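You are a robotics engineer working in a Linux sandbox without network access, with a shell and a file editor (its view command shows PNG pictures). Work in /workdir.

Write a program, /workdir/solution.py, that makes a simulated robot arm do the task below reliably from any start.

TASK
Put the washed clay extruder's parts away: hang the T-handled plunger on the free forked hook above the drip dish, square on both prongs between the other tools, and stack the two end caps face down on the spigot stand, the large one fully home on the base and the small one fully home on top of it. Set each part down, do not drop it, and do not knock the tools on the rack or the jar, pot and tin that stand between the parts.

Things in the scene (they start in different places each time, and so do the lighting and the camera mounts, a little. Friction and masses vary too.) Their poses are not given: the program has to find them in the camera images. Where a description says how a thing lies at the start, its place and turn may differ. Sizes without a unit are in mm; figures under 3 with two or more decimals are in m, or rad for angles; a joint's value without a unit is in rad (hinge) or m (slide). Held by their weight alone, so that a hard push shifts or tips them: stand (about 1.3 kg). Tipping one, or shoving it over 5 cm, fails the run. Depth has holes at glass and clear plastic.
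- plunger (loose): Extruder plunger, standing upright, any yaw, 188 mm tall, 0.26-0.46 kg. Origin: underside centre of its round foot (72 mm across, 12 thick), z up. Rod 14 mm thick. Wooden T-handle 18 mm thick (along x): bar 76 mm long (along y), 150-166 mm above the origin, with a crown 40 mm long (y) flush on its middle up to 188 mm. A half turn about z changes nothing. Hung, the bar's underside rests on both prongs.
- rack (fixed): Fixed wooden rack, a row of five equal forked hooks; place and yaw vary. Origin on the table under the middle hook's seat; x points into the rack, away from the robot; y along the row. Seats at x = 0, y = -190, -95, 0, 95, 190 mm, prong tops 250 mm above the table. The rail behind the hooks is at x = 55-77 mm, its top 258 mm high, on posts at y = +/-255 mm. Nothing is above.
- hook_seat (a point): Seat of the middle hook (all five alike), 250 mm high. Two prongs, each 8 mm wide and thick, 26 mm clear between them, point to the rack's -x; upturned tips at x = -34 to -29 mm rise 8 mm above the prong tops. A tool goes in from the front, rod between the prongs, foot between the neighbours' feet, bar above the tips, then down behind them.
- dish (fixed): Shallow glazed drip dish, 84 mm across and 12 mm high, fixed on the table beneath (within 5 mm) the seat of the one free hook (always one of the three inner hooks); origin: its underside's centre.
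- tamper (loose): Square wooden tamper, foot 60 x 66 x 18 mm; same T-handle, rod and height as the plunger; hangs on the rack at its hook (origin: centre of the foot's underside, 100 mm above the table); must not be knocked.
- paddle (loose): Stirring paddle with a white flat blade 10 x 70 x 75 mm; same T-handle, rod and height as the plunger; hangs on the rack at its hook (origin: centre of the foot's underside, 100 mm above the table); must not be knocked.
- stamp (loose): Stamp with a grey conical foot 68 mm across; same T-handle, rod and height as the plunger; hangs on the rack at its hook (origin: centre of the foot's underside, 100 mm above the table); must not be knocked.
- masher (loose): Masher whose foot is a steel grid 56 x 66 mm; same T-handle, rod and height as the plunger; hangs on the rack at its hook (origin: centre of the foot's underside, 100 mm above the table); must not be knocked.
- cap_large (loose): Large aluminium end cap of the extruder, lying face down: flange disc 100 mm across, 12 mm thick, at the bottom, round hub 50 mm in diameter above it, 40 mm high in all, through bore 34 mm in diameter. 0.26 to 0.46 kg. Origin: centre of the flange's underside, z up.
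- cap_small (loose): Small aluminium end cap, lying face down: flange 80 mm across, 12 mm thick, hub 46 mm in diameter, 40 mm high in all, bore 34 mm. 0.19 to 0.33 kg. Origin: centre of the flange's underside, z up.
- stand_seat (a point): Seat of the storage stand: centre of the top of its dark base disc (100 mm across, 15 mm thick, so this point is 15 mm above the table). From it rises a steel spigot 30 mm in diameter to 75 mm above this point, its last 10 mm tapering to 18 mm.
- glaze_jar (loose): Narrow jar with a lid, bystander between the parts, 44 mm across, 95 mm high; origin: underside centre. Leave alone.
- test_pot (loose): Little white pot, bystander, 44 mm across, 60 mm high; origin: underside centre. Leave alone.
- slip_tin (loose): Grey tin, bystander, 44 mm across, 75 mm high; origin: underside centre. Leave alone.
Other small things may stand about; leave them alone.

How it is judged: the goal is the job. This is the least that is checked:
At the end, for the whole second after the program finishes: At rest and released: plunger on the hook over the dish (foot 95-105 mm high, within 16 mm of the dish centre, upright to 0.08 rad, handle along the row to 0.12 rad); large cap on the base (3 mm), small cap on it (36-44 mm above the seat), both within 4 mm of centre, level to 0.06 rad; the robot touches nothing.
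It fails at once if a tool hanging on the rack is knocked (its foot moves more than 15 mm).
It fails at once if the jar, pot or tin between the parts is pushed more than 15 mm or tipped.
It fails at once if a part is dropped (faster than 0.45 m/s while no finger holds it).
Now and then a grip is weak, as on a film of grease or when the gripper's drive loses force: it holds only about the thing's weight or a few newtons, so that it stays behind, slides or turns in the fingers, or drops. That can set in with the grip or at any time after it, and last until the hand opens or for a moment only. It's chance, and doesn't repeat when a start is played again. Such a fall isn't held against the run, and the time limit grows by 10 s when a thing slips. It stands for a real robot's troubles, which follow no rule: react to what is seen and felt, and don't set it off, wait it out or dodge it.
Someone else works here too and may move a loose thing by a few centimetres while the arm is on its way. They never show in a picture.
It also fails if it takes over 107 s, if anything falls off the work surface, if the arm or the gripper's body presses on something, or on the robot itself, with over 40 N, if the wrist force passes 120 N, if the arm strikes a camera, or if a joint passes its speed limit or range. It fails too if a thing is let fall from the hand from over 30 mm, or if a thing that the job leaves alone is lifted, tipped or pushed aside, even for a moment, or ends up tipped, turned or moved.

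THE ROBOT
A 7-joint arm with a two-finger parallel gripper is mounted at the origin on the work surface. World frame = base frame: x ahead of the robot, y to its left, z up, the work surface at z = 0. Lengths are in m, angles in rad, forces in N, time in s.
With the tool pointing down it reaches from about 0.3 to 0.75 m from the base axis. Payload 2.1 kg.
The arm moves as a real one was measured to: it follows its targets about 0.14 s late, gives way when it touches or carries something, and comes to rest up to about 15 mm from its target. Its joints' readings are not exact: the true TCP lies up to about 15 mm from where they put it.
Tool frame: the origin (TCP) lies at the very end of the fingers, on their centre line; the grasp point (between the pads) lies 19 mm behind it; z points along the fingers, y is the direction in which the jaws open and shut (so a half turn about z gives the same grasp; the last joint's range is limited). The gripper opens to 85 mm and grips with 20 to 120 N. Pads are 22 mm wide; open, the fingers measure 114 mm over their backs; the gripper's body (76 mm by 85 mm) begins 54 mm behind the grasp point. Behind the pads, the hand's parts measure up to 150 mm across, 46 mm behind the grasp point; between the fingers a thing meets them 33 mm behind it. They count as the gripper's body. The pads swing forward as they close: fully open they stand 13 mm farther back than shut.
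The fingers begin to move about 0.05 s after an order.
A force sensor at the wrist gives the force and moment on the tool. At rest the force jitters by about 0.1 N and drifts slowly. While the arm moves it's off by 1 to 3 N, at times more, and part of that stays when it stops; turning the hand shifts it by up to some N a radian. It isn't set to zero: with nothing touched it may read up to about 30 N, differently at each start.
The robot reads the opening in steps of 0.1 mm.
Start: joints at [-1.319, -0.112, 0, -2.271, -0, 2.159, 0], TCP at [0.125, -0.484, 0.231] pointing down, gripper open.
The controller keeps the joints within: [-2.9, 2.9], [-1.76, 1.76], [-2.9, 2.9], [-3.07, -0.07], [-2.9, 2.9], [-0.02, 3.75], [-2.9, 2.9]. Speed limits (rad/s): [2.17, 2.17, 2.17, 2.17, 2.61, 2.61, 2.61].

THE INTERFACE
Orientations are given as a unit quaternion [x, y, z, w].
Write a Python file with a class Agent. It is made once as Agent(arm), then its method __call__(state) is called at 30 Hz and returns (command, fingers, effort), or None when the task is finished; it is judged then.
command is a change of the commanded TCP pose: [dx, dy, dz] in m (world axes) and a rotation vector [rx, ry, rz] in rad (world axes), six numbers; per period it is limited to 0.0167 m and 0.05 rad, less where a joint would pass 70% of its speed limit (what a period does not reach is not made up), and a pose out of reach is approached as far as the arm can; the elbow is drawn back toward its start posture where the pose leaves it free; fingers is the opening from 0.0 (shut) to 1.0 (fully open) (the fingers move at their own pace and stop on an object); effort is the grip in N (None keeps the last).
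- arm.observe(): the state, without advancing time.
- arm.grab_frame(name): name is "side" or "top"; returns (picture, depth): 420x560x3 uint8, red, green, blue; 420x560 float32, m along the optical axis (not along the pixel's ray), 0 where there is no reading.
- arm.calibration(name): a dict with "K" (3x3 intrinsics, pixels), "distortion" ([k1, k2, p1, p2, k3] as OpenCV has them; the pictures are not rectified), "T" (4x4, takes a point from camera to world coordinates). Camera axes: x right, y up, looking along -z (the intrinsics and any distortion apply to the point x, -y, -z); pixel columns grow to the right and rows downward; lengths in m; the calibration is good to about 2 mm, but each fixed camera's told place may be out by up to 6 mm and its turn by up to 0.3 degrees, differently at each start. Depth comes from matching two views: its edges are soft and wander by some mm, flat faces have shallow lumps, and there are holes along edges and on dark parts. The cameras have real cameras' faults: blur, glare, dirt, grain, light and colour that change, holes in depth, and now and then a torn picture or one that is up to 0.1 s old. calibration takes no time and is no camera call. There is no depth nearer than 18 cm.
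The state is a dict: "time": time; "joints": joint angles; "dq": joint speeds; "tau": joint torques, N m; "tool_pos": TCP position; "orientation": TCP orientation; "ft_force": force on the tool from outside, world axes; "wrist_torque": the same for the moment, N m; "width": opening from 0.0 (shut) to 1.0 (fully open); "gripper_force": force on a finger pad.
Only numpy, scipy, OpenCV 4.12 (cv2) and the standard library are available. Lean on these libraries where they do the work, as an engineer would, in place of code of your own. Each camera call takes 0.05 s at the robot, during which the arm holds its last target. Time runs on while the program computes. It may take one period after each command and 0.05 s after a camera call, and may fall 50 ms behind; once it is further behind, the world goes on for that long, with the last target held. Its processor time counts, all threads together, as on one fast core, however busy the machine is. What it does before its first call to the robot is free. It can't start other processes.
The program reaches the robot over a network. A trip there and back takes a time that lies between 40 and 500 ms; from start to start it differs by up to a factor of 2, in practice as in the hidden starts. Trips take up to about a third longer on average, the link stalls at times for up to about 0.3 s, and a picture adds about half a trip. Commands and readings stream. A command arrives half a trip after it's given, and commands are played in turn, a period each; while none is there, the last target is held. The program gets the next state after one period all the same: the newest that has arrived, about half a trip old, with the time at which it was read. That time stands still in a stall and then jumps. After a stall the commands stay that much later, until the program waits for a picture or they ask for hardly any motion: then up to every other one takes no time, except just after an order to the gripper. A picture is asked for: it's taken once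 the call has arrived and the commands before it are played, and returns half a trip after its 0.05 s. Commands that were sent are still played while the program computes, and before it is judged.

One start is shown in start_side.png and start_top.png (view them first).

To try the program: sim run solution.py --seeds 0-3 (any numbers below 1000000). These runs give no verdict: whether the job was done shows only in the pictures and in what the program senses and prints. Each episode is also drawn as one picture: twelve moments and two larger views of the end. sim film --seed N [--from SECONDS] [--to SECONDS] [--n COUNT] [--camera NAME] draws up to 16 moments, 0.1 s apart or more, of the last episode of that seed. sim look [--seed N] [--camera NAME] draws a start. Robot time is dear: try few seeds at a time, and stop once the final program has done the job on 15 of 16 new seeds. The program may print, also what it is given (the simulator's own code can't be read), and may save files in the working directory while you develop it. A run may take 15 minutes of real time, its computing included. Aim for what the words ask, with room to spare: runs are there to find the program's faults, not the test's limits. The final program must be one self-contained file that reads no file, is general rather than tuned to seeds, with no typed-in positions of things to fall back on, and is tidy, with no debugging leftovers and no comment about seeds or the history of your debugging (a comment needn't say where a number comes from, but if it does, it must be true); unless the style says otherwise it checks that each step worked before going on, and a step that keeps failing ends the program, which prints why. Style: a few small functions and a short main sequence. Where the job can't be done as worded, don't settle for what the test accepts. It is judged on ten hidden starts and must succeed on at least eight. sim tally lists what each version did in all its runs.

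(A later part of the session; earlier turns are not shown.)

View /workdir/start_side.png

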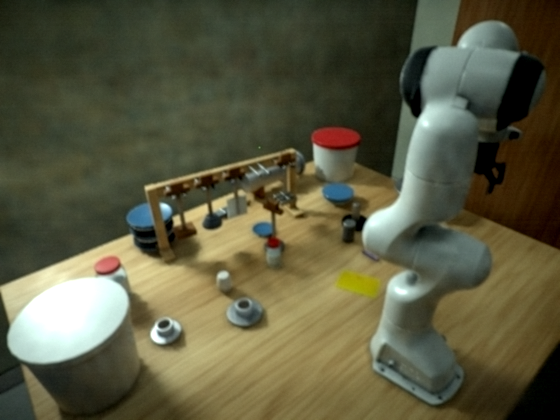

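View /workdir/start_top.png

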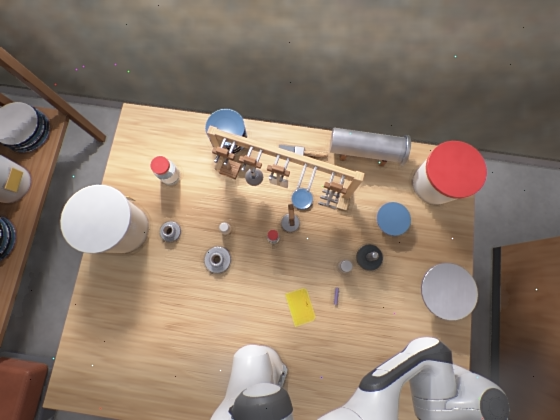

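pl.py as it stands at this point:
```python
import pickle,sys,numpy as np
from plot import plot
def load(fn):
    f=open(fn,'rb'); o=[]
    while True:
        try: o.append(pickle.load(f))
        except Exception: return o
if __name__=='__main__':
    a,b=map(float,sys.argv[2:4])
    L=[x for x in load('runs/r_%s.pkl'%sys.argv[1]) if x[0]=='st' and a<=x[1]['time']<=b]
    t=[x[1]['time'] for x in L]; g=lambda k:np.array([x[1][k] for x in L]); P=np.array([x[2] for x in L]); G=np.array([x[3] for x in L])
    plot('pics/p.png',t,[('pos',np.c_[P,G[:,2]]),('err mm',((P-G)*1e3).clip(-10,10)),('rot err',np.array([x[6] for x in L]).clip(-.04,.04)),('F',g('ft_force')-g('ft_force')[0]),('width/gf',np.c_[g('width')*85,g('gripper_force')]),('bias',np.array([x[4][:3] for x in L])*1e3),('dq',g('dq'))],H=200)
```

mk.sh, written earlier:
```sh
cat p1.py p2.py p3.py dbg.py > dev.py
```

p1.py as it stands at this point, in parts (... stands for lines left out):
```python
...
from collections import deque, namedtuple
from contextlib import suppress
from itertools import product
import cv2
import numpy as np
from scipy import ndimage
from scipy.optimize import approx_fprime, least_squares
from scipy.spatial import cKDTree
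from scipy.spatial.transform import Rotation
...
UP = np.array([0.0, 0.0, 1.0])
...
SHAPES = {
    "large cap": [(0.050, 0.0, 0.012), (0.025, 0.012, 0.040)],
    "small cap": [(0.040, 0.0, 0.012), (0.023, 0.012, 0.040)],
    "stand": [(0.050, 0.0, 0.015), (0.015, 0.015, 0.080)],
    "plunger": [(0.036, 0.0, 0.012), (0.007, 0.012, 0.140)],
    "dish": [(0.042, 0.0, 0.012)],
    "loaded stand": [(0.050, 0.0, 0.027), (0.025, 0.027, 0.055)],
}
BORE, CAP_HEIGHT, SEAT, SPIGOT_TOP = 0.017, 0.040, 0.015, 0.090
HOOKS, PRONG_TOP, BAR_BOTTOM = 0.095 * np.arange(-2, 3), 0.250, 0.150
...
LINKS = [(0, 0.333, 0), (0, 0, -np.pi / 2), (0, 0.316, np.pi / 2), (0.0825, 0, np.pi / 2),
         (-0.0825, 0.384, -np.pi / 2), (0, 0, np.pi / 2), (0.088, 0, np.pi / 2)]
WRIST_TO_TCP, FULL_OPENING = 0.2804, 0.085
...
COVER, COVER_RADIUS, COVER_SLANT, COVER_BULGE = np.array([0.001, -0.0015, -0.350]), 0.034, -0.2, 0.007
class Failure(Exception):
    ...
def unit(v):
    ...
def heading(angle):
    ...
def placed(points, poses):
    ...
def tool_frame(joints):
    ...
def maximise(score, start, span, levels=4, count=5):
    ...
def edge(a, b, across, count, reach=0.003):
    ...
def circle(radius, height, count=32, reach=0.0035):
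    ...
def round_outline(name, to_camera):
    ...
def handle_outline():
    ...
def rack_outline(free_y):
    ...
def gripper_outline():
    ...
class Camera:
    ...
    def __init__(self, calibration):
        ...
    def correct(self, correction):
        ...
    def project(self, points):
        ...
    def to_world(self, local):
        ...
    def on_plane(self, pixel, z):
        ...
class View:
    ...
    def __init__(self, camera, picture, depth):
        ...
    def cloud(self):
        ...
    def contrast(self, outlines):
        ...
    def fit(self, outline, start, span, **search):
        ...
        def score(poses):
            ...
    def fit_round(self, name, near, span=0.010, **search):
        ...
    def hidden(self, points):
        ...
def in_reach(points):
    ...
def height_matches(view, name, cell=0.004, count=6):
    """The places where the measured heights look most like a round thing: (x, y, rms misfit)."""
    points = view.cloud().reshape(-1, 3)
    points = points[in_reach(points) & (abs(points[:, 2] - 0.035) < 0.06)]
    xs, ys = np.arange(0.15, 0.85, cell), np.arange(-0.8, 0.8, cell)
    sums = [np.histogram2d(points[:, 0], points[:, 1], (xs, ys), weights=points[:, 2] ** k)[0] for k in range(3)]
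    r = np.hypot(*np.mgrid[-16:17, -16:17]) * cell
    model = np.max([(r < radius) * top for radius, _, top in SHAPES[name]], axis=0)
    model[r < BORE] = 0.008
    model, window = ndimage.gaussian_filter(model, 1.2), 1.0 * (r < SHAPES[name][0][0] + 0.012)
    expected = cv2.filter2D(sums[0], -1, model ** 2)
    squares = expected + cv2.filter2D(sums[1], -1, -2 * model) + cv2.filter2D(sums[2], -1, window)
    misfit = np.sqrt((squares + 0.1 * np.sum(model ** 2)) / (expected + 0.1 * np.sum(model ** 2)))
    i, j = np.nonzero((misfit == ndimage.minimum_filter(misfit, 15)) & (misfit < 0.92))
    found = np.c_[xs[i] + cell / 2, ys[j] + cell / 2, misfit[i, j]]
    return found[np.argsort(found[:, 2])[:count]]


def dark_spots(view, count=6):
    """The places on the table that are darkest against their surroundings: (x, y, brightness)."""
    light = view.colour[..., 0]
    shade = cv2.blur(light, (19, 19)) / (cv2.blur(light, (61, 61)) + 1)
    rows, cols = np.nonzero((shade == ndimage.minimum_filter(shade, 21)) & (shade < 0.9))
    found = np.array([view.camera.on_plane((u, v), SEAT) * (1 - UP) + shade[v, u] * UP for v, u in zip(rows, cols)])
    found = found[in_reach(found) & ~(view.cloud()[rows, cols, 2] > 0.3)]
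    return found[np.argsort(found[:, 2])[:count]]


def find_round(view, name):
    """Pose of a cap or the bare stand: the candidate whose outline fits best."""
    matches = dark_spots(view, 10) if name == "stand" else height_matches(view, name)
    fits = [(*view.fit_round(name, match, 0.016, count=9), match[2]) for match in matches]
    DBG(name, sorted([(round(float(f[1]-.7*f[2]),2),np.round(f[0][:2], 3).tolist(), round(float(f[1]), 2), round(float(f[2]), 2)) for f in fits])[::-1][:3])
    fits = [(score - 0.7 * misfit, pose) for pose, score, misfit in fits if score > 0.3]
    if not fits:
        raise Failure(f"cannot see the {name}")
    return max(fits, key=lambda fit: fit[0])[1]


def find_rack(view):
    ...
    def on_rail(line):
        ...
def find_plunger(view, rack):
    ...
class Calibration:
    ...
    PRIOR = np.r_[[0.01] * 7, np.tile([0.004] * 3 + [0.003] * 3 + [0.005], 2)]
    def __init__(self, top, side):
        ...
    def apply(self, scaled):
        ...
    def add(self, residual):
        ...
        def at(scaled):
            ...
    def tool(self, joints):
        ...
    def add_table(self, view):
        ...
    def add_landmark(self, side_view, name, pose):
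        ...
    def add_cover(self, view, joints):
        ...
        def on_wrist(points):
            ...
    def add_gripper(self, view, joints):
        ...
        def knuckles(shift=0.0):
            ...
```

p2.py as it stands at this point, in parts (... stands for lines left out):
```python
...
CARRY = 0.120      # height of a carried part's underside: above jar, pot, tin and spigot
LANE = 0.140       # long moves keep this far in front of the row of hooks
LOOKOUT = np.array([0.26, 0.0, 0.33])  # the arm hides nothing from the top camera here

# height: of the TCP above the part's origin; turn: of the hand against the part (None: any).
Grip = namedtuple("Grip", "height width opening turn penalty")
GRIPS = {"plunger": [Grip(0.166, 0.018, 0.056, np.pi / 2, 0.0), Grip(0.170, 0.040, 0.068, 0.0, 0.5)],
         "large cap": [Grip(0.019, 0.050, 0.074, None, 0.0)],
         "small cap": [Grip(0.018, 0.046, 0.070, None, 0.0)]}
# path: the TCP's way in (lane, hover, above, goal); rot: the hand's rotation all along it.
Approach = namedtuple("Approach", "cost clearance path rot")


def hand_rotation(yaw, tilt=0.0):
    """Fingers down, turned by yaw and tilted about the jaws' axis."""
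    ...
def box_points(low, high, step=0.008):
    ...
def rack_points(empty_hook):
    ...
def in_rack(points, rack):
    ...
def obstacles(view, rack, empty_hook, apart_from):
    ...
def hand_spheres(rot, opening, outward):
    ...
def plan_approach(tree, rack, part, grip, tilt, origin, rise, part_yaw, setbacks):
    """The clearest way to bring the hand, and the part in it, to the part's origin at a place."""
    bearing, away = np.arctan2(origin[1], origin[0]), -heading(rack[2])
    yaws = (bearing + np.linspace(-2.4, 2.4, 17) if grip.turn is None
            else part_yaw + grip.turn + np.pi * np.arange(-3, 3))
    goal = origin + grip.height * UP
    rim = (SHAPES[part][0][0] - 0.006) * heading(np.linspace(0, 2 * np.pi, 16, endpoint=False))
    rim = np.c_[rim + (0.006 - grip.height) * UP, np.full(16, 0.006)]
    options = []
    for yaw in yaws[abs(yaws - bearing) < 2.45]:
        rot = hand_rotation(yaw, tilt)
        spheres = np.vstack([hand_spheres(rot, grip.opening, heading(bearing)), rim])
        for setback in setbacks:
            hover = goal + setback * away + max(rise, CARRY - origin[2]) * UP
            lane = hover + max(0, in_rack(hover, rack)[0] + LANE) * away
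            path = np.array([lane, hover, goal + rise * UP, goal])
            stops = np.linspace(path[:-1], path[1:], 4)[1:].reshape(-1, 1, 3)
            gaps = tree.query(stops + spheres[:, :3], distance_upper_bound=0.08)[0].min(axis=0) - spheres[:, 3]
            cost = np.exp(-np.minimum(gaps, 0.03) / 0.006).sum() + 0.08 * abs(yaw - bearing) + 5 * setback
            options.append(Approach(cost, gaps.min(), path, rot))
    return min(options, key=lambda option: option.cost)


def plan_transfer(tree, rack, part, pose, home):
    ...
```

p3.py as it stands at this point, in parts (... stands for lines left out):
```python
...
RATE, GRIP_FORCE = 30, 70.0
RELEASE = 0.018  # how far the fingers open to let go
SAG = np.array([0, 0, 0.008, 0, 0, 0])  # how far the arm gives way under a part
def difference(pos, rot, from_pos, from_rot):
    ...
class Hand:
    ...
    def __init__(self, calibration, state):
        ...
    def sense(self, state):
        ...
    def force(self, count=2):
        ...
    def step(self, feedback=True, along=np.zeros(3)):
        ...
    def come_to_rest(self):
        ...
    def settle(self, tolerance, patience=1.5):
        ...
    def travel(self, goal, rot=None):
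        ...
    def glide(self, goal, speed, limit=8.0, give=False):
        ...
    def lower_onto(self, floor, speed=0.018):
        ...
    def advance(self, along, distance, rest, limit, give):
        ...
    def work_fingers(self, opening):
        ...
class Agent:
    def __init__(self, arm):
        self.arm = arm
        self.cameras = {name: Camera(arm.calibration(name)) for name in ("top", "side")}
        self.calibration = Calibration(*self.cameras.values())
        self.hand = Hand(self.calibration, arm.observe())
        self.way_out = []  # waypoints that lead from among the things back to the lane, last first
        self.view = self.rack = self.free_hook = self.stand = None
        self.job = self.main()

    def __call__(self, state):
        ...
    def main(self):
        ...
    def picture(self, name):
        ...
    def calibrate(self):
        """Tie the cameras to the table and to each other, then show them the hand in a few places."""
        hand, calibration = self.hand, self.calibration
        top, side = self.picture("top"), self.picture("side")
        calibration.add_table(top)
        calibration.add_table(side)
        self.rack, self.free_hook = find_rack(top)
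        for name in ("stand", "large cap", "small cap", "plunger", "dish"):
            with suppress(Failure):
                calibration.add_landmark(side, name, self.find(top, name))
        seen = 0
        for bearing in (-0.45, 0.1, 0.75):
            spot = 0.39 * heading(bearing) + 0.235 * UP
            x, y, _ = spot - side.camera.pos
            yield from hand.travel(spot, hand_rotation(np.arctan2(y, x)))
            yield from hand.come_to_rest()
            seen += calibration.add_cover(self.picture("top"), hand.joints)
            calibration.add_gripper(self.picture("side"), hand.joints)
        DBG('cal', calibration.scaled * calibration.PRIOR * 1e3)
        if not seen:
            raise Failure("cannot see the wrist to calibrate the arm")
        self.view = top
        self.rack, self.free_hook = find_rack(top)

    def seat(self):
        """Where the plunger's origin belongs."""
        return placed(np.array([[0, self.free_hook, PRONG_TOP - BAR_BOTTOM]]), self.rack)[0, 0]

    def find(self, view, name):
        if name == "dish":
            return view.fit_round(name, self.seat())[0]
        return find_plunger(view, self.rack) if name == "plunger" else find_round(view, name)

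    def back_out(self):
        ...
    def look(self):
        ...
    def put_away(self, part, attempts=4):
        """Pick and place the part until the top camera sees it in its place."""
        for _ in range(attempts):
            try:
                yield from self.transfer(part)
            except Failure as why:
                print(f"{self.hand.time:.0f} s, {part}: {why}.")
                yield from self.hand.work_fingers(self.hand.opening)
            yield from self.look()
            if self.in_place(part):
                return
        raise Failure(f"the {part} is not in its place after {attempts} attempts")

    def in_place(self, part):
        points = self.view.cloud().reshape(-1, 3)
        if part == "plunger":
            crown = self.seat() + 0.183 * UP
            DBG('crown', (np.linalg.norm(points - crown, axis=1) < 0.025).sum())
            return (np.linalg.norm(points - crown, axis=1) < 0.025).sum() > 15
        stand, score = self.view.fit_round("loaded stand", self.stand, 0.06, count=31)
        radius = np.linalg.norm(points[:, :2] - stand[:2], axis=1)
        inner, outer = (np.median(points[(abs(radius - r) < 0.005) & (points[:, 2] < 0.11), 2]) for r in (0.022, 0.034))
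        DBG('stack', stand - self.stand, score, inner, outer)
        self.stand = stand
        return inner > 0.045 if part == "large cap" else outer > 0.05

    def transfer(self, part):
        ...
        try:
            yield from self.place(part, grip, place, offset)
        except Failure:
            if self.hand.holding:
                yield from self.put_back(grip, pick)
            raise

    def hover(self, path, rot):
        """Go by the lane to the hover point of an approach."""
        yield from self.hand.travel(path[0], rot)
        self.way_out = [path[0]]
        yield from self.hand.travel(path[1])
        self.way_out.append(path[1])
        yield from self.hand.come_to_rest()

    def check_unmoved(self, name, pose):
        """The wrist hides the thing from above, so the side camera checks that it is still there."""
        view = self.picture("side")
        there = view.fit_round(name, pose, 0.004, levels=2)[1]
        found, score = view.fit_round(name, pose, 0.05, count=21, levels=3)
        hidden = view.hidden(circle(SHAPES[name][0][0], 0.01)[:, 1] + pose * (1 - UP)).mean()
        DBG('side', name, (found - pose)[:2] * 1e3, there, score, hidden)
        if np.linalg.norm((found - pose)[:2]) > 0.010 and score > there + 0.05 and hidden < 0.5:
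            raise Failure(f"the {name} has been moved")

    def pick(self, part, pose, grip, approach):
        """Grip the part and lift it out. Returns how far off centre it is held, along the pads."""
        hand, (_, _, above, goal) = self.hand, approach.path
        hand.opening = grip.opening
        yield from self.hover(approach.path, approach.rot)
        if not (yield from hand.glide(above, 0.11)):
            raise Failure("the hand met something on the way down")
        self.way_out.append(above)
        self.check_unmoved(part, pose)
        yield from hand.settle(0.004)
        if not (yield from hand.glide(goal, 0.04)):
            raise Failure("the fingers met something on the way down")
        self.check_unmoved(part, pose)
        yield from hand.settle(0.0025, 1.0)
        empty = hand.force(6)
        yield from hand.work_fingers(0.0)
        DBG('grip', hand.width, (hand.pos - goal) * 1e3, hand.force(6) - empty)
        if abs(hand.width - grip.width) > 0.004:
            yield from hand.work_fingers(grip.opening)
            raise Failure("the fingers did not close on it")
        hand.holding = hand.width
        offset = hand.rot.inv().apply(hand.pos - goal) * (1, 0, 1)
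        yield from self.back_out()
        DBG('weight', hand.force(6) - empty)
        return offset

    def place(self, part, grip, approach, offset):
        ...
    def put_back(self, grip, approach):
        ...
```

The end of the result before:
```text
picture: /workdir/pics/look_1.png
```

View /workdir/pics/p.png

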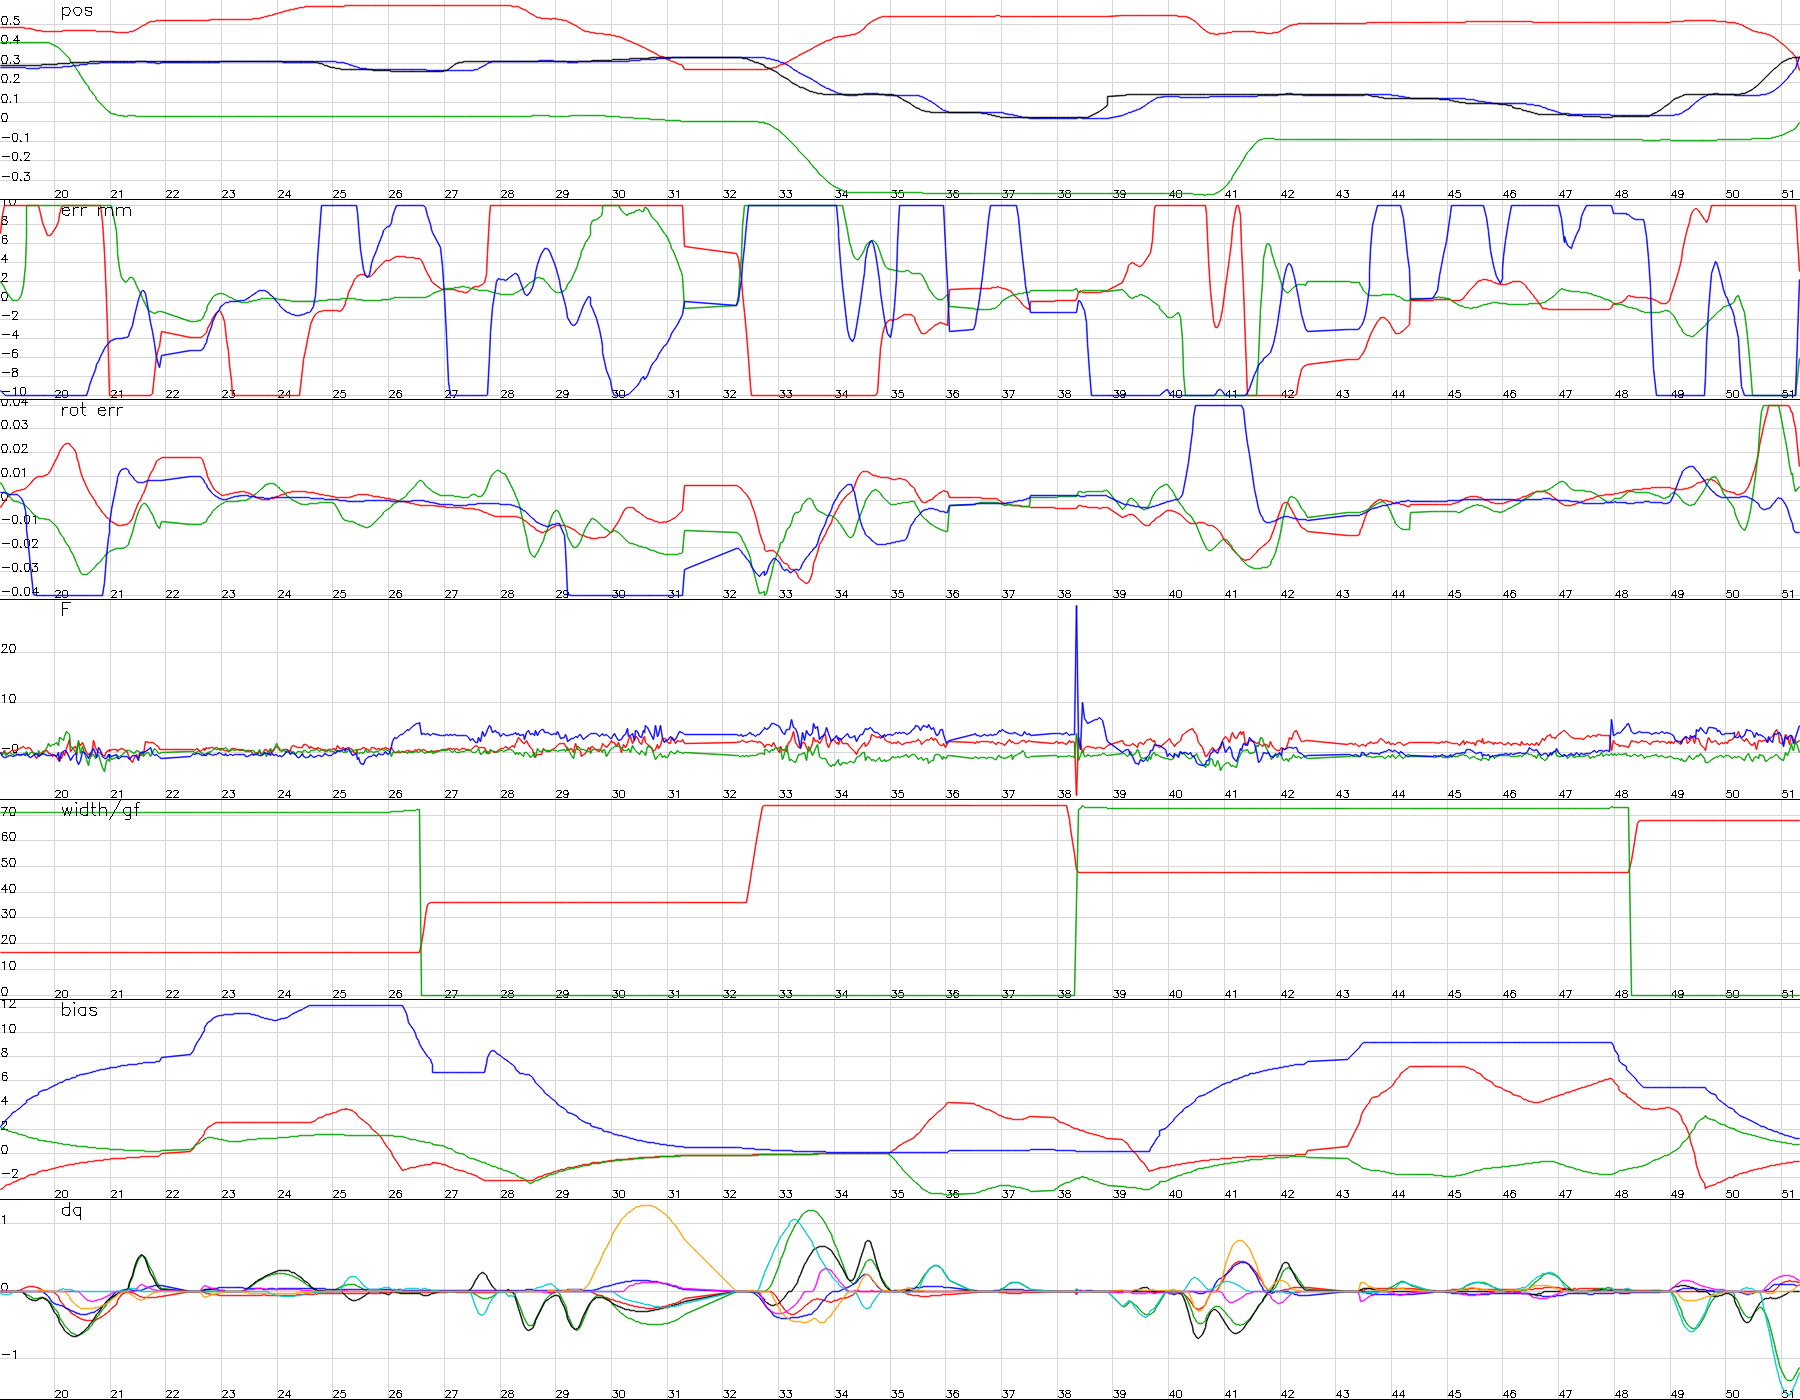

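```bash
cd /workdir; python3 - <<'E'
s=open('p1.py').read()
s=s.replace('''def find_round(view, name):
    """Pose of a cap or the bare stand: the candidate whose outline fits best."""
    matches = dark_spots(view, 10) if name == "stand" else height_matches(view, name)
''','''def find_round(view, name, away_from=None):
    """Pose of a cap or the bare stand: the candidate whose outline fits best."""
    matches = dark_spots(view) if name == "stand" else height_matches(view, name)
    if away_from is not None:
        matches = matches[np.linalg.norm(matches[:, :2] - away_from[:2], axis=1) > 0.04]
''').replace("def dark_spots(view, count=6)","def dark_spots(view, count=10)").replace("(misfit < 0.92)","(misfit < 0.72)").replace("if score > 0.3]","if score > 0.33]")
open('p1.py','w').write(s)
s=open('p2.py').read()
s=s.replace('''Grip(0.018, 0.046, 0.070, None, 0.0)]}''','''Grip(0.018, 0.046, 0.070, None, 0.0)],
         "stand": [Grip(0.055, 0.030, 0.054, None, 0.0)]}''')
s+='''def roomier_place(tree, rack, stand):
    """The nearest place, within MAX_SLIDE, where a cap passes over the spigot clear of the tools."""
    shifts = np.array([length * heading(rack[2] + np.pi + angle)
                       for length in np.linspace(0.015, MAX_SLIDE, 6) for angle in np.linspace(-1.2, 1.2, 9)])
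    overhead, beside = (tree.query(stand + shifts + z * UP)[0] - 0.05 for z in (0.105, 0.03))
    room = np.minimum(np.minimum(overhead, beside - 0.015), 0.012)
    return stand + shifts[room.argmax()]


'''
s=s.replace("LOOKOUT =","MAX_SLIDE = 0.040  # the stand may be slid this far to make room\nLOOKOUT =")
open('p2.py','w').write(s)
s=open('p3.py').read()
s=s.replace('''        self.view = top
        self.rack, self.free_hook = find_rack(top)
''','''        yield from self.look()
        self.rack, self.free_hook = find_rack(self.view)
''')
s=s.replace('''"""Where the plunger's origin belongs."""
        return placed(np.array([[0, self.free_hook''','''"""Where to aim the plunger's origin: a little short, as the hand creeps on while it goes down."""
        return placed(np.array([[-0.003, self.free_hook''')
s=s.replace("else find_round(view, name)",'else find_round(view, name, self.stand if "cap" in name else None)')
a=s.index("        inner, outer = ("); b=s.index("    def hover(")
s=s[:a]+'''        flange = np.median(points[(abs(radius - 0.034) < 0.005) & (points[:, 2] < 0.095), 2])
        DBG('stack', stand - self.stand, score, flange)
        self.stand = stand
        return 0.023 < flange < 0.040 if part == "large cap" else 0.048 < flange < 0.075

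    def plan(self, part):
        """Find the part in the latest picture and plan its transfer."""
        if part == "large cap":
            self.stand = self.find(self.view, "stand")
        pose = self.find(self.view, part)
        taken = [(pose, SHAPES[part][0][0] + 0.008)]
        if part == "plunger":
            home, tree = self.seat(), obstacles(self.view, self.rack, self.free_hook, [(pose, 0.06)])
        else:
            home = self.stand + (SEAT + CAP_HEIGHT * (part == "small cap")) * UP
            tree = obstacles(self.view, self.rack, None, taken + [(self.stand, 0.056)])
        grip, pick, place = plan_transfer(tree, self.rack, part, pose, home)
        DBG('plan', part, pose, home, grip.width, pick.rot.as_euler('ZYX')[:2], place.rot.as_euler('ZYX')[:2], pick.clearance, place.clearance)
        return pose, grip, pick, place

    def transfer(self, part):
        pose, grip, pick, place = self.plan(part)
        if part == "large cap" and place.clearance < 0.0 and not self.slid:
            yield from self.make_room()
            pose, grip, pick, place = self.plan(part)
        if min(pick.clearance, place.clearance) < -0.004:
            raise Failure("there is no room to move it without knocking something")
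        offset = yield from self.grasp(part, pose, grip, pick)
        try:
            yield from self.back_out()
            yield from self.place(part, grip, place, offset)
        except Failure as why:
            if self.hand.holding:
                print(f"{self.hand.time:.0f} s, {part}: {why}; putting it back.")
                yield from self.put_back(grip, pick)
            raise

    def make_room(self):
        """Slide the stand by its spigot a little way out from under the hanging tools."""
        hand, grip = self.hand, GRIPS["stand"][0]
        tree = obstacles(self.view, self.rack, None, [(self.stand, 0.056)])
        shift = roomier_place(tree, self.rack, self.stand) - self.stand
        approach = min((plan_approach(tree, self.rack, "stand", grip, tilt, self.stand, 0.045, 0.0, [0.0, 0.04])
                        for tilt in (-0.5, -0.3, 0.3, 0.5)), key=lambda option: option.cost)
        DBG('room', shift, approach.rot.as_euler('ZYX'), approach.clearance)
        if approach.clearance < -0.004:
            raise Failure("the hand cannot reach the stand under the rack")
        yield from self.grasp("stand", self.stand, grip, approach)
        self.slid = True
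        self.way_out = [waypoint + shift for waypoint in self.way_out]
        yield from hand.glide(hand.goal + shift, 0.03, limit=25.0)
        yield from hand.settle(0.003)
        yield from hand.work_fingers(grip.opening)
        yield from self.look()

'''+s[b:]
s=s.replace("        self.job = self.main()","        self.slid = False  # whether the stand has been slid already\n        self.alarms = []   # where things stood when the side camera said that they had moved\n        self.job = self.main()")
s=s.replace('''        view = self.picture("side")
''','''        if any(np.linalg.norm((pose - false_alarm)[:2]) < 0.005 for false_alarm in self.alarms):
            return
        view = self.picture("side")
''').replace('''            raise Failure(f"the {name} has been moved")''','''            self.alarms.append(pose)
            raise Failure(f"the {name} has been moved")''')
s=s.replace("def pick(self","def grasp(self").replace("Grip the part and lift it out.","Grip the part.")
s=s.replace('''        self.check_unmoved(part, pose)
        yield from hand.settle(0.0025''','''        if part == "plunger":  # its foot is still in plain view
            self.check_unmoved(part, pose)
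        yield from hand.settle(0.0025''')
s=s.replace("if abs(hand.width - grip.width) > 0.004:","if not -0.005 < hand.width - grip.width < 0.002:")
s=s.replace('''        offset = hand.rot.inv().apply(hand.pos - goal) * (1, 0, 1)
        yield from self.back_out()
        DBG('weight', hand.force(6) - empty)
        return offset
''','''        return hand.rot.inv().apply(hand.pos - goal) * (1, 0, 1)
''')
open('p3.py','w').write(s)
s=open('p2.py').read()
s=s.replace('''    rim = np.c_[rim + (0.006 - grip.height) * UP, np.full(16, 0.006)]
''','''    rim = np.c_[rim + (0.006 - grip.height) * UP, np.full(16, 0.006)][:0 if part == "stand" else None]
''')
open('p2.py','w').write(s)
E
sh mk.sh; sim run dev.py --seeds 0,5,22,12 > o.txt; grep -v -E 'cover|grip \[' o.txt
```

```text
seed 0: ran (74.21 s, 2.35 s of it while the program computed)
  peaks (forces smoothed over 0.04 s; joint_speed as a share of its limit): {'wrist_N': 9.22, 'joint_speed': 0.67}
  printed:
    /workdir/runs/r_1170.pkl
    [8.2] cal [ -2.1   4.2  -4.2  -6.6   2.5 -15.2   0.1  -3.7  -2.2   0.2   0.4   1.   -0.5  -2.4  -1.5   0.4   3.   -1.9  -2.1   0.7  -3.6]
    [9.8] plan plunger [0.458 0.303 0.528] [ 0.639 -0.121  0.1  ] 0.018 [2.1 0. ] [1.374 0.   ] 0.0343 0.0154
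    [14.6] side plunger [ 2.6 -0.7] 0.577 0.5773 0.0
    [16.0] side plunger [ 2.6 -0.7] 0.5764 0.5765 0.0
    [17.7] grip 0.0165 [-1.097 -0.336  0.268] [ 0.201 -0.073  0.148]
    [26.4] rest True [ 6.4 -0.6  1. ] 0.0165
    [32.1] crown 50
    [32.1] plan large cap [0.552 0.128 0.   ] [ 0.552 -0.357  0.015] 0.05 [-0.372  0.   ] [-0.874  0.   ] 0.024 0.0063
    [36.4] side large cap [-2.6  1.4] 0.3915 0.3915 0.0
    [38.2] grip 0.0476 [-0.2 -2.  -0. ] [0.4 1.  2.1]
    [44.5] side stand [-3.8  7. ] 0.3883 0.3901 0.2188
    [48.4] rest True [-0.661  0.615 -0.409] 0.0476
    [52.7] stack [ 0.003 -0.004  0.   ] 0.5019 0.028
    [52.7] plan small cap [ 0.589 -0.008  0.   ] [ 0.555 -0.362  0.055] 0.046 [-0.614 -0.17 ] [-0.578 -0.17 ] 0.0118 0.0187
    [57.0] side small cap [ 0.    -0.703] 0.3898 0.3898 0.0
    [58.7] grip 0.0437 [ 1.9 -1.4  2.4] [-1.6  0.4  2.7]
    [65.1] side loaded stand [-7.6 10.2] 0.3235 0.3275 0.25
    [68.7] rest True [ 1.458 -0.951 -0.018] 0.0437
    [72.8] stack [ 0.003 -0.003  0.   ] 0.4816 0.0614
    All three parts are put away.
seed 5: ran (90.88 s, 1.52 s of it while the program computed)
  peaks (forces smoothed over 0.04 s; joint_speed as a share of its limit): {'wrist_N': 12.88, 'joint_speed': 0.63}
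  printed:
    /workdir/runs/r_1169.pkl
    [7.2] cal [-4.5  6.  -1.3 -8.7 -4.2 -7.2  0.   1.4 -1.5  1.3  0.2  0.4  1.5 -1.8 -0.3  0.9 -1.6 -0.7  0.9 -0.8  0.2]
    [8.8] plan plunger [ 0.488  0.152 -1.228] [ 0.539 -0.078  0.1  ] 0.018 [ 0.343 -0.17 ] [-1.7 -0.2] 0.0115 0.014
    [12.4] side plunger [ 1.2 -1.9] 0.4109 0.4107 0.0
    [13.8] side plunger [ 1.9 -2.6] 0.4111 0.4109 0.0
    [14.4] grip 0.0164 [1.7 0.8 1.8] [0.333 0.182 1.498]
    15 s, plunger: the part slipped out of the fingers.
    [18.7] crown 0
    [18.7] plan plunger [ 0.489  0.152 -1.232] [ 0.539 -0.078  0.1  ] 0.018 [ 0.339 -0.17 ] [-1.7 -0.2] 0.0109 0.014
    [22.2] side plunger [ 1.9 -2.6] 0.4001 0.4002 0.0
    [23.5] side plunger [ 1.2 -1.9] 0.4064 0.4066 0.0
    [24.1] grip 0.0163 [1.6 0.9 2.1] [ 0.342 -0.209  0.451]
    [34.9] rest True [ 4.7 -0.5  0.9] 0.0163
    [39.3] crown 48
    [39.3] plan large cap [ 0.417 -0.144  0.   ] [0.553 0.376 0.015] 0.05 [-0.631  0.   ] [0.597 0.   ] 0.0322 0.0444
    [42.9] side large cap [ 0.7 -3.8] 0.3053 0.3051 0.0
    [44.8] grip 0.0476 [-0.4  1.   1.7] [0.1 0.7 2.1]
    45 s, large cap: the part slipped out of the fingers.
    [48.9] stack [-0.002 -0.002  0.   ] 0.5373 0.0146
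    [48.9] plan large cap [ 0.419 -0.142  0.   ] [0.553 0.376 0.015] 0.05 [-0.627  0.   ] [0.597 0.   ] 0.0298 0.0444
    [52.6] side large cap [ 1.9 -4.3] 0.292 0.2923 0.0
    [54.7] grip 0.0469 [-0.928  0.626  1.35 ] [-0.842 -1.179  0.542]
    [61.3] side stand [-3.6  2.4] 0.5169 0.5168 0.0938
    [64.6] rest True [-1.047 -0.923  0.46 ] 0.0469
    [68.8] stack [-0. -0.  0.] 0.5321 0.0281
    [68.8] plan small cap [ 0.549 -0.397  0.   ] [0.553 0.375 0.055] 0.046 [-0.625  0.   ] [0.596 0.   ] 0.0165 0.047
    [73.3] side small cap [ 5.  12.4] 0.3205 0.3426 0.1875
    [75.0] grip 0.043 [ 0.163  0.514 -1.358] [-0.3  0.5  2.1]
    [82.4] side loaded stand [-2.4  1.9] 0.4878 0.4877 0.125
    [85.4] rest True [0.223 0.381 0.042] 0.043
    [89.5] stack [0.003 0.005 0.   ] 0.5138 0.0581
    All three parts are put away.
seed 22: ran (79.42 s, 2.17 s of it while the program computed)
  peaks (forces smoothed over 0.04 s; joint_speed as a share of its limit): {'wrist_N': 14.11, 'joint_speed': 0.67}
  printed:
    /workdir/runs/r_1171.pkl
    [8.3] cal [ -4.4   0.5  -4.  -12.9  -1.6  -4.1  -0.    1.8   1.   -3.3   0.8   1.1  -0.5   8.9  -0.5   0.5  -0.2  -2.   -0.6   0.6   2.4]
    [9.8] plan plunger [0.526 0.175 0.497] [ 0.597 -0.085  0.1  ] 0.018 [-1.074  0.   ] [-1.516  0.   ] 0.015 0.0154
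    [13.4] side plunger [-2.6  0.7] 0.3689 0.3692 0.0625
    [14.7] side plunger [-2.6  1.2] 0.3632 0.3637 0.0625
    [15.3] grip 0.0166 [-0.831 -0.777 -0.542] [0.363 0.134 0.879]
    [23.4] rest True [ 5.1 -1.   1. ] 0.0166
    [27.7] crown 84
    [27.7] plan large cap [ 0.42 -0.03  0.  ] [ 0.543 -0.298  0.015] 0.05 [-0.07 -0.17] [ 0.098 -0.17 ] inf -0.0024
    [27.7] room [-0.025 -0.001  0.   ] [-0.2 -0.5  3.1] 0.0217
    [32.3] side stand [-3.8  5.7] 0.3797 0.3795 0.125
    [34.4] grip 0.0277 [ 1.51  -1.485  1.111] [-0.905 -0.638 -0.187]
    [40.2] plan large cap [ 0.42 -0.03  0.  ] [ 0.517 -0.299  0.015] 0.05 [-0.07  0.  ] [-0.224  0.   ] 0.0487 0.0139
    [43.2] side large cap [-3.   1.2] 0.3799 0.3797 0.125
    [45.0] grip 0.0477 [ 1.2 -0.2  3. ] [-1.2  3.1  5.4]
    [50.4] side stand [-0.7  1.9] 0.3677 0.3676 0.1875
    [53.7] rest True [-0.626  0.42   0.49 ] 0.0477
    [58.0] stack [0.003 0.001 0.   ] 0.5159 0.0274
    [58.0] plan small cap [0.541 0.394 0.   ] [ 0.52  -0.298  0.055] 0.046 [0.629 0.   ] [-0.22  0.  ] 0.0226 0.0145
    [62.4] side small cap [ 3.1 -2.4] 0.3993 0.3993 0.0
    [64.0] grip 0.0431 [-0.86  -0.872 -0.309] [-0.082 -0.275  0.928]
    [71.4] side loaded stand [-1.172 -1.172] 0.3388 0.3384 0.25
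    [74.2] rest True [-1.164 -0.97  -0.904] 0.0431
    [78.0] stack [ 0.    -0.001  0.   ] 0.4556 0.0599
    All three parts are put away.
seed 12: ran (32.97 s, 2.94 s of it while the program computed)
  peaks (forces smoothed over 0.04 s; joint_speed as a share of its limit): {'wrist_N': 5.19, 'joint_speed': 0.58}
  printed:
    /workdir/runs/r_1172.pkl
    [7.4] cal [ -2.9   6.6  -0.9 -10.4  -1.4  -0.6  -0.    1.7  -1.5  -1.   -1.3   1.2   2.1   0.4  -2.3  -2.5  -0.1   0.1   0.7  -2.8   6.4]
    [8.9] plan plunger [ 0.327 -0.394 -1.252] [0.576 0.036 0.1  ] 0.018 [0.319 0.   ] [1.44 0.  ] inf 0.0154
    [13.0] side plunger [ 38.3 -55.2] 0.1249 0.168 1.0
    [14.4] side plunger [ 51.9 -32.6] 0.1132 0.1581 1.0
    [15.0] grip 0.0164 [0.842 0.355 0.409] [-0.055 -0.281  1.224]
    [22.9] rest True [4.2 0.5 0.2] 0.0164
    [27.9] crown 59
    [27.9] plan large cap [0.331 0.385 0.   ] [ 0.522 -0.203  0.015] 0.05 [ 0.862 -0.5  ] [-0.071 -0.5  ] inf -0.0058
    [27.9] room [-0.04   0.005  0.   ] [-0.1 -0.5  3.1] -0.0052
    28 s, large cap: the hand cannot reach the stand under the rack.
    [28.9] stack [-0.001  0.002  0.   ] 0.5259 0.0164
    [28.9] plan large cap [0.331 0.385 0.   ] [ 0.523 -0.204  0.015] 0.05 [ 0.862 -0.5  ] [-0.071 -0.5  ] inf -0.0057
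    [28.9] room [-0.04   0.005  0.   ] [-0.1 -0.5  3.1] -0.0053
    29 s, large cap: the hand cannot reach the stand under the rack.
    [29.8] stack [-0.002  0.002  0.   ] 0.5287 0.0142
    [29.8] plan large cap [0.331 0.385 0.   ] [ 0.522 -0.203  0.015] 0.05 [ 0.862 -0.5  ] [-0.071 -0.5  ] inf -0.0058
    [29.8] room [-0.04   0.005  0.   ] [-0.1 -0.5  3.1] -0.0052
    30 s, large cap: the hand cannot reach the stand under the rack.
    [30.7] stack [-0.001  0.002  0.   ] 0.5274 0.016
    [30.7] plan large cap [0.331 0.385 0.   ] [ 0.523 -0.204  0.015] 0.05 [ 0.862 -0.5  ] [-0.071 -0.5  ] inf -0.0057
    [30.7] room [-0.04   0.005  0.   ] [-0.1 -0.5  3.1] -0.0053
    31 s, large cap: the hand cannot reach the stand under the rack.
    [31.6] stack [-0.002  0.002  0.   ] 0.5278 0.0156
    Stopped: the large cap is not in its place after 4 attempts.
seed 0 drawn, picture: /workdir/pics/film_46_0.png
seed 5 drawn, picture: /workdir/pics/film_46_5.png
seed 12 drawn, picture: /workdir/pics/film_46_12.png
seed 22 drawn, picture: /workdir/pics/film_46_22.png
4 run
```

```bash
cd /workdir; cat > tr.py <<'E'
import sys,numpy as np
from pl import load
np.set_printoptions(suppress=True,linewidth=220,precision=1)
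a,b=map(float,sys.argv[2:4])
for x in load('runs/r_%s.pkl'%sys.argv[1]):
    if x[0]=='st' and a<=x[1]['time']<=b: s=x[1]; print('%.2f'%s['time'],x[2]*1e3,x[3]*1e3,'w %.1f gf %.0f'%(s['width']*85,s['gripper_force']),s['ft_force'])
E
python3 tr.py 1169 14.1 15.6; echo; python3 tr.py 1169 44.5 45.9; sim tally | tail -5
```

View /workdir/pics/film_46_12.png

```text
14.12 [489.8 152.6 167.6] [488.4 152.2 166. ] w 34.1 gf 0 [ 0.3 -6.7 -1.4]
14.16 [489.8 152.6 167.6] [488.4 152.2 166. ] w 29.2 gf 0 [ 0.5 -6.8 -1.3]
14.19 [489.8 152.6 167.6] [488.4 152.2 166. ] w 24.2 gf 0 [ 0.4 -6.8 -1.3]
14.22 [489.7 152.7 167.6] [488.4 152.2 166. ] w 19.2 gf 0 [ 0.5 -6.6 -1.1]
14.24 [489.8 152.7 167.6] [488.4 152.2 166. ] w 16.9 gf 41 [-1.2 -6.3  8. ]
14.25 [489.9 152.8 167.7] [488.4 152.2 166. ] w 16.4 gf 72 [ 1.9 -6.9 -0.4]
14.28 [490.1 153.  167.8] [488.4 152.2 166. ] w 16.4 gf 71 [ 1.5 -6.6 -2.4]
14.36 [490.  153.1 167.8] [488.4 152.2 166. ] w 16.4 gf 71 [ 1.1 -6.8 -1.4]
14.39 [490.1 153.1 167.8] [488.4 152.2 166.4] w 16.4 gf 71 [ 1.  -6.7 -1.9]
14.43 [490.1 153.1 167.8] [488.4 152.2 167.5] w 16.4 gf 71 [ 1.  -6.4 -1.6]
14.45 [490.1 153.1 167.8] [488.4 152.2 169.3] w 16.4 gf 71 [ 0.7 -6.7 -1.4]
14.48 [490.1 153.1 167.8] [488.4 152.2 171.6] w 16.4 gf 71 [ 1.  -6.7 -1.3]
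14.51 [490.  153.  167.8] [488.4 152.2 174.5] w 17.3 gf 33 [ 0.3 -6.7 -3.1]
14.54 [490.  153.  167.7] [488.4 152.2 177.7] w 17.6 gf 16 [ 1.  -6.6 -1.1]
14.58 [490.  153.1 167.7] [488.4 152.2 181. ] w 17.7 gf 13 [ 1.1 -6.5 -1.4]
14.62 [490.  153.1 167.7] [488.4 152.2 184.3] w 17.7 gf 12 [ 0.9 -6.5 -1.6]
14.65 [490.  153.  167.7] [488.4 152.2 187.5] w 17.7 gf 12 [ 1.2 -6.4 -1.6]
14.68 [490.  153.  167.7] [488.4 152.2 190.4] w 17.7 gf 12 [ 0.8 -6.4 -1.5]
14.72 [490.  153.  167.7] [488.4 152.2 192.7] w 17.7 gf 12 [ 0.7 -6.3 -1.4]
14.76 [490.  153.  167.7] [488.4 152.2 194.5] w 17.7 gf 12 [ 0.9 -6.6 -1.5]
14.78 [490.  153.  167.8] [488.4 152.2 195.6] w 17.7 gf 12 [ 0.7 -6.7 -2.3]
14.82 [490.1 153.  167.9] [488.4 152.2 196. ] w 17.7 gf 12 [ 0.4 -6.7 -2.8]
14.83 [490.1 153.  168.1] [488.4 152.2 196. ] w 17.7 gf 12 [ 0.5 -6.6 -2.3]
14.87 [490.  153.  168.7] [488.4 152.2 196. ] w 17.7 gf 11 [ 0.6 -6.6 -2.5]
14.93 [489.9 152.9 171. ] [488.4 152.2 196. ] w 17.7 gf 11 [ 0.8 -7.1 -2.8]
14.95 [490.  153.  172.3] [488.4 152.2 196. ] w 17.7 gf 10 [ 0.8 -6.6 -3. ]
14.98 [490.  153.  174.5] [488.4 152.2 196. ] w 17.7 gf 9 [ 1.4 -5.9 -2.3]
15.00 [490.1 153.  175.7] [488.4 152.2 196. ] w 17.7 gf 9 [ 1.3 -6.  -2.3]
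15.03 [490.3 153.1 178.1] [488.4 152.2 196. ] w 17.7 gf 8 [ 0.6 -5.2 -1.9]
15.08 [490.5 153.2 181.6] [488.4 152.2 196. ] w 17.6 gf 8 [ 1.  -5.2 -2.1]
15.12 [490.6 153.3 184. ] [488.4 152.2 196. ] w 17.4 gf 11 [ 0.4 -6.5 -1.7]
15.16 [490.5 153.3 185.6] [488.4 152.2 196. ] w 17.3 gf 12 [ 0.2 -6.2 -1.8]
15.19 [490.5 153.3 186.7] [488.2 152.2 196.5] w 16.9 gf 12 [-0.7 -6.2 -1.5]
15.21 [490.5 153.3 187.2] [487.5 152.3 198. ] w 16.6 gf 12 [-0.3 -6.6 -2. ]
15.24 [490.4 153.3 187.9] [486.4 152.4 200.5] w 15.8 gf 12 [-0.2 -6.3 -1.5]
15.26 [490.4 153.3 188.1] [484.9 152.5 203.8] w 15.2 gf 12 [-0.2 -6.4 -1.9]
15.26 [490.4 153.3 188.1] [483.1 152.7 208. ] w 15.2 gf 12 [-0.2 -6.4 -1.9]
15.26 [490.4 153.3 188.1] [480.9 152.9 212.9] w 15.2 gf 12 [-0.2 -6.4 -1.9]
15.39 [491.3 152.5 190.5] [478.4 153.1 218.5] w 0.1 gf 0 [ 0.7 -6.9 -1.7]
15.41 [491.2 152.4 190.6] [478.4 153.1 218.5] w 0.0 gf 0 [ 0.5 -7.  -1.3]
15.44 [491.1 152.2 190.5] [478.4 153.1 218.5] w 0.0 gf 0 [ 0.5 -6.7 -1.5]
15.48 [490.9 152.  190.4] [478.4 153.1 218.5] w 0.0 gf 0 [ 0.4 -6.4 -1.5]
15.52 [490.8 151.9 190.4] [478.4 153.1 218.5] w 0.0 gf 0 [ 0.2 -6.8 -1.7]
15.55 [490.6 151.8 190.3] [478.4 153.1 218.5] w 0.0 gf 0 [ 0.6 -6.7 -1.8]
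15.59 [490.  151.8 190.5] [478.4 153.1 218.5] w 0.0 gf 0 [ 0.6 -6.9 -2.3]

44.53 [ 415.8 -142.7   19.9] [ 417.5 -143.7   19. ] w 62.4 gf 0 [ 0.9 -6.5 -1. ]
44.57 [ 415.8 -142.7   19.9] [ 417.5 -143.7   19. ] w 57.5 gf 0 [ 1.  -6.5 -1. ]
44.58 [ 415.8 -142.7   19.9] [ 417.5 -143.7   19. ] w 55.1 gf 0 [ 0.7 -6.4 -0.8]
44.62 [ 415.8 -142.7   19.9] [ 417.5 -143.7   19. ] w 50.2 gf 7 [ 0.4 -2.6  4.1]
44.67 [ 417.2 -142.9   21.2] [ 417.5 -143.7   19. ] w 47.6 gf 72 [ 1.7 -6.5 -2.7]
44.69 [ 417.3 -142.9   21.1] [ 417.5 -143.7   19. ] w 47.6 gf 72 [ 2.  -6.3 -4.4]
44.73 [ 417.  -142.7   20.7] [ 417.5 -143.7   19. ] w 47.6 gf 74 [ 0.1 -5.3  6.4]
44.77 [ 417.1 -142.7   20.7] [ 417.5 -143.7   19. ] w 47.6 gf 73 [-0.1 -6.1  3.1]
44.80 [ 417.1 -142.7   20.7] [ 417.5 -143.7   19.4] w 47.6 gf 66 [ 1.  -6.4 -0. ]
44.83 [ 417.1 -142.6   20.6] [ 417.5 -143.7   20.7] w 47.6 gf 44 [ 0.8 -6.  -1.1]
44.87 [ 417.2 -142.5   20.6] [ 417.5 -143.7   22.9] w 47.8 gf 34 [ 1.4 -6.4 -3.2]
44.89 [ 417.1 -142.5   20.6] [ 417.5 -143.7   25.9] w 48.2 gf 16 [ 0.2 -6.9 -0. ]
44.92 [ 417.1 -142.5   20.5] [ 417.5 -143.7   29.6] w 48.4 gf 10 [ 0.8 -6.5 -1.4]
44.97 [ 417.1 -142.5   20.5] [ 417.5 -143.7   34.1] w 48.4 gf 9 [ 1.  -6.5 -1.4]
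45.00 [ 417.1 -142.5   20.5] [ 417.5 -143.7   39.2] w 48.4 gf 9 [ 1.  -6.6 -1.3]
45.02 [ 417.1 -142.5   20.5] [ 417.5 -143.7   44.9] w 48.4 gf 9 [ 1.1 -6.4 -1.4]
45.05 [ 417.1 -142.5   20.5] [ 417.5 -143.7   51.1] w 48.4 gf 9 [ 0.8 -6.4 -1.1]
45.08 [ 417.1 -142.5   20.5] [ 417.5 -143.7   57.7] w 48.4 gf 9 [ 0.9 -6.2 -0.9]
45.11 [ 417.1 -142.5   20.5] [ 417.5 -143.7   64.6] w 48.4 gf 9 [ 0.4 -6.1 -1.2]
45.17 [ 417.2 -142.5   20.6] [ 417.5 -143.7   71.8] w 48.4 gf 8 [ 0.4 -6.3 -1.9]
45.20 [ 417.2 -142.5   20.8] [ 417.5 -143.7   79. ] w 48.4 gf 8 [ 0.1 -6.3 -2. ]
45.23 [ 417.2 -142.5   21.3] [ 417.5 -143.7   86.2] w 48.4 gf 8 [-0.1 -6.4 -2.9]
45.27 [ 417.3 -142.6   22.5] [ 417.5 -143.7   93.4] w 48.4 gf 8 [-0.2 -6.4 -3.5]
45.30 [ 417.5 -142.8   24.4] [ 417.5 -143.7  100.3] w 48.4 gf 7 [ 0.2 -6.5 -3.5]
45.32 [ 417.7 -142.9   25.6] [ 417.5 -143.7  106.9] w 48.4 gf 7 [ 0.7 -6.6 -3. ]
45.35 [ 418.2 -143.1   28.9] [ 417.5 -143.7  113.1] w 48.4 gf 6 [ 0.6 -6.8 -2.6]
45.38 [ 418.9 -143.4   33.1] [ 417.5 -143.7  118.8] w 48.4 gf 4 [ 1.5 -7.1 -1.6]
45.42 [ 419.7 -143.7   38.3] [ 417.5 -143.7  123.9] w 47.2 gf 0 [ 1.9 -7.2 -2.3]
45.45 [ 420.7 -144.1   44.4] [ 417.5 -143.7  128.4] w 42.1 gf 0 [ 2.5 -5.9 -3.3]
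45.48 [ 421.9 -144.4   51.2] [ 417.5 -143.7  132.1] w 37.0 gf 0 [ 3.5 -5.4 -1.3]
45.52 [ 423.1 -144.7   58.7] [ 417.5 -143.7  132.1] w 31.6 gf 0 [ 0.6 -6.2 -1.5]
45.54 [ 423.9 -144.8   64.5] [ 417.5 -143.7  132.1] w 27.7 gf 0 [ 0.4 -5.2 -2. ]
45.58 [ 424.9 -144.9   72.5] [ 417.5 -143.7  132.1] w 22.4 gf 0 [ 1.4 -5.8 -2. ]
45.59 [ 425.3 -145.    76.6] [ 417.5 -143.7  132.1] w 19.7 gf 0 [ 1.5 -5.7 -2.2]
45.62 [ 425.9 -145.    84.6] [ 417.5 -143.7  132.1] w 14.4 gf 0 [ 1.7 -6.  -1.1]
45.70 [ 426.2 -144.7  101.7] [ 417.5 -143.7  132.1] w 2.3 gf 0 [ 1.2 -7.7 -1.7]
45.70 [ 426.2 -144.7  101.7] [ 417.5 -143.7  132.1] w 2.3 gf 0 [ 1.2 -7.7 -1.7]
45.70 [ 426.2 -144.7  101.7] [ 417.5 -143.7  132.1] w 2.3 gf 0 [ 1.2 -7.7 -1.7]
45.80 [ 425.6 -144.   120. ] [ 417.5 -143.7  132.1] w 13.3 gf 0 [ 0.7 -5.8 -0.5]
45.83 [ 425.5 -143.8  124.3] [ 417.5 -143.7  132.1] w 18.3 gf 0 [ 1.  -5.4  0.9]
45.87 [ 425.4 -143.6  127.5] [ 417.5 -143.7  132.1] w 23.2 gf 0 [ 1.8 -5.9  1.3]
45.90 [ 425.4 -143.5  129.7] [ 417.5 -143.7  132.1] w 28.2 gf 0 [ 1.  -6.   0.9]
version 6, dev.py: 1 runs, on seeds 2; peak wrist force 15 N, highest fall 0 mm, largest shift of a thing to be left alone 0 mm
version 7, dev_gt.py: 4 runs, on seeds 1-2,4,6; peak wrist force 18 N, highest fall 0 mm, largest shift of a thing to be left alone 0 mm
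version 8, dev.py: 4 runs, on seeds 0-1,3,5; peak wrist force 28 N, highest fall 0 mm, largest shift of a thing to be left alone 0 mm
version 9, dev.py: 4 runs, on seeds 0,5,12,22; peak wrist force 14 N, highest fall 0 mm, largest shift of a thing to be left alone 0 mm
The program as it stands hasn't run.
```

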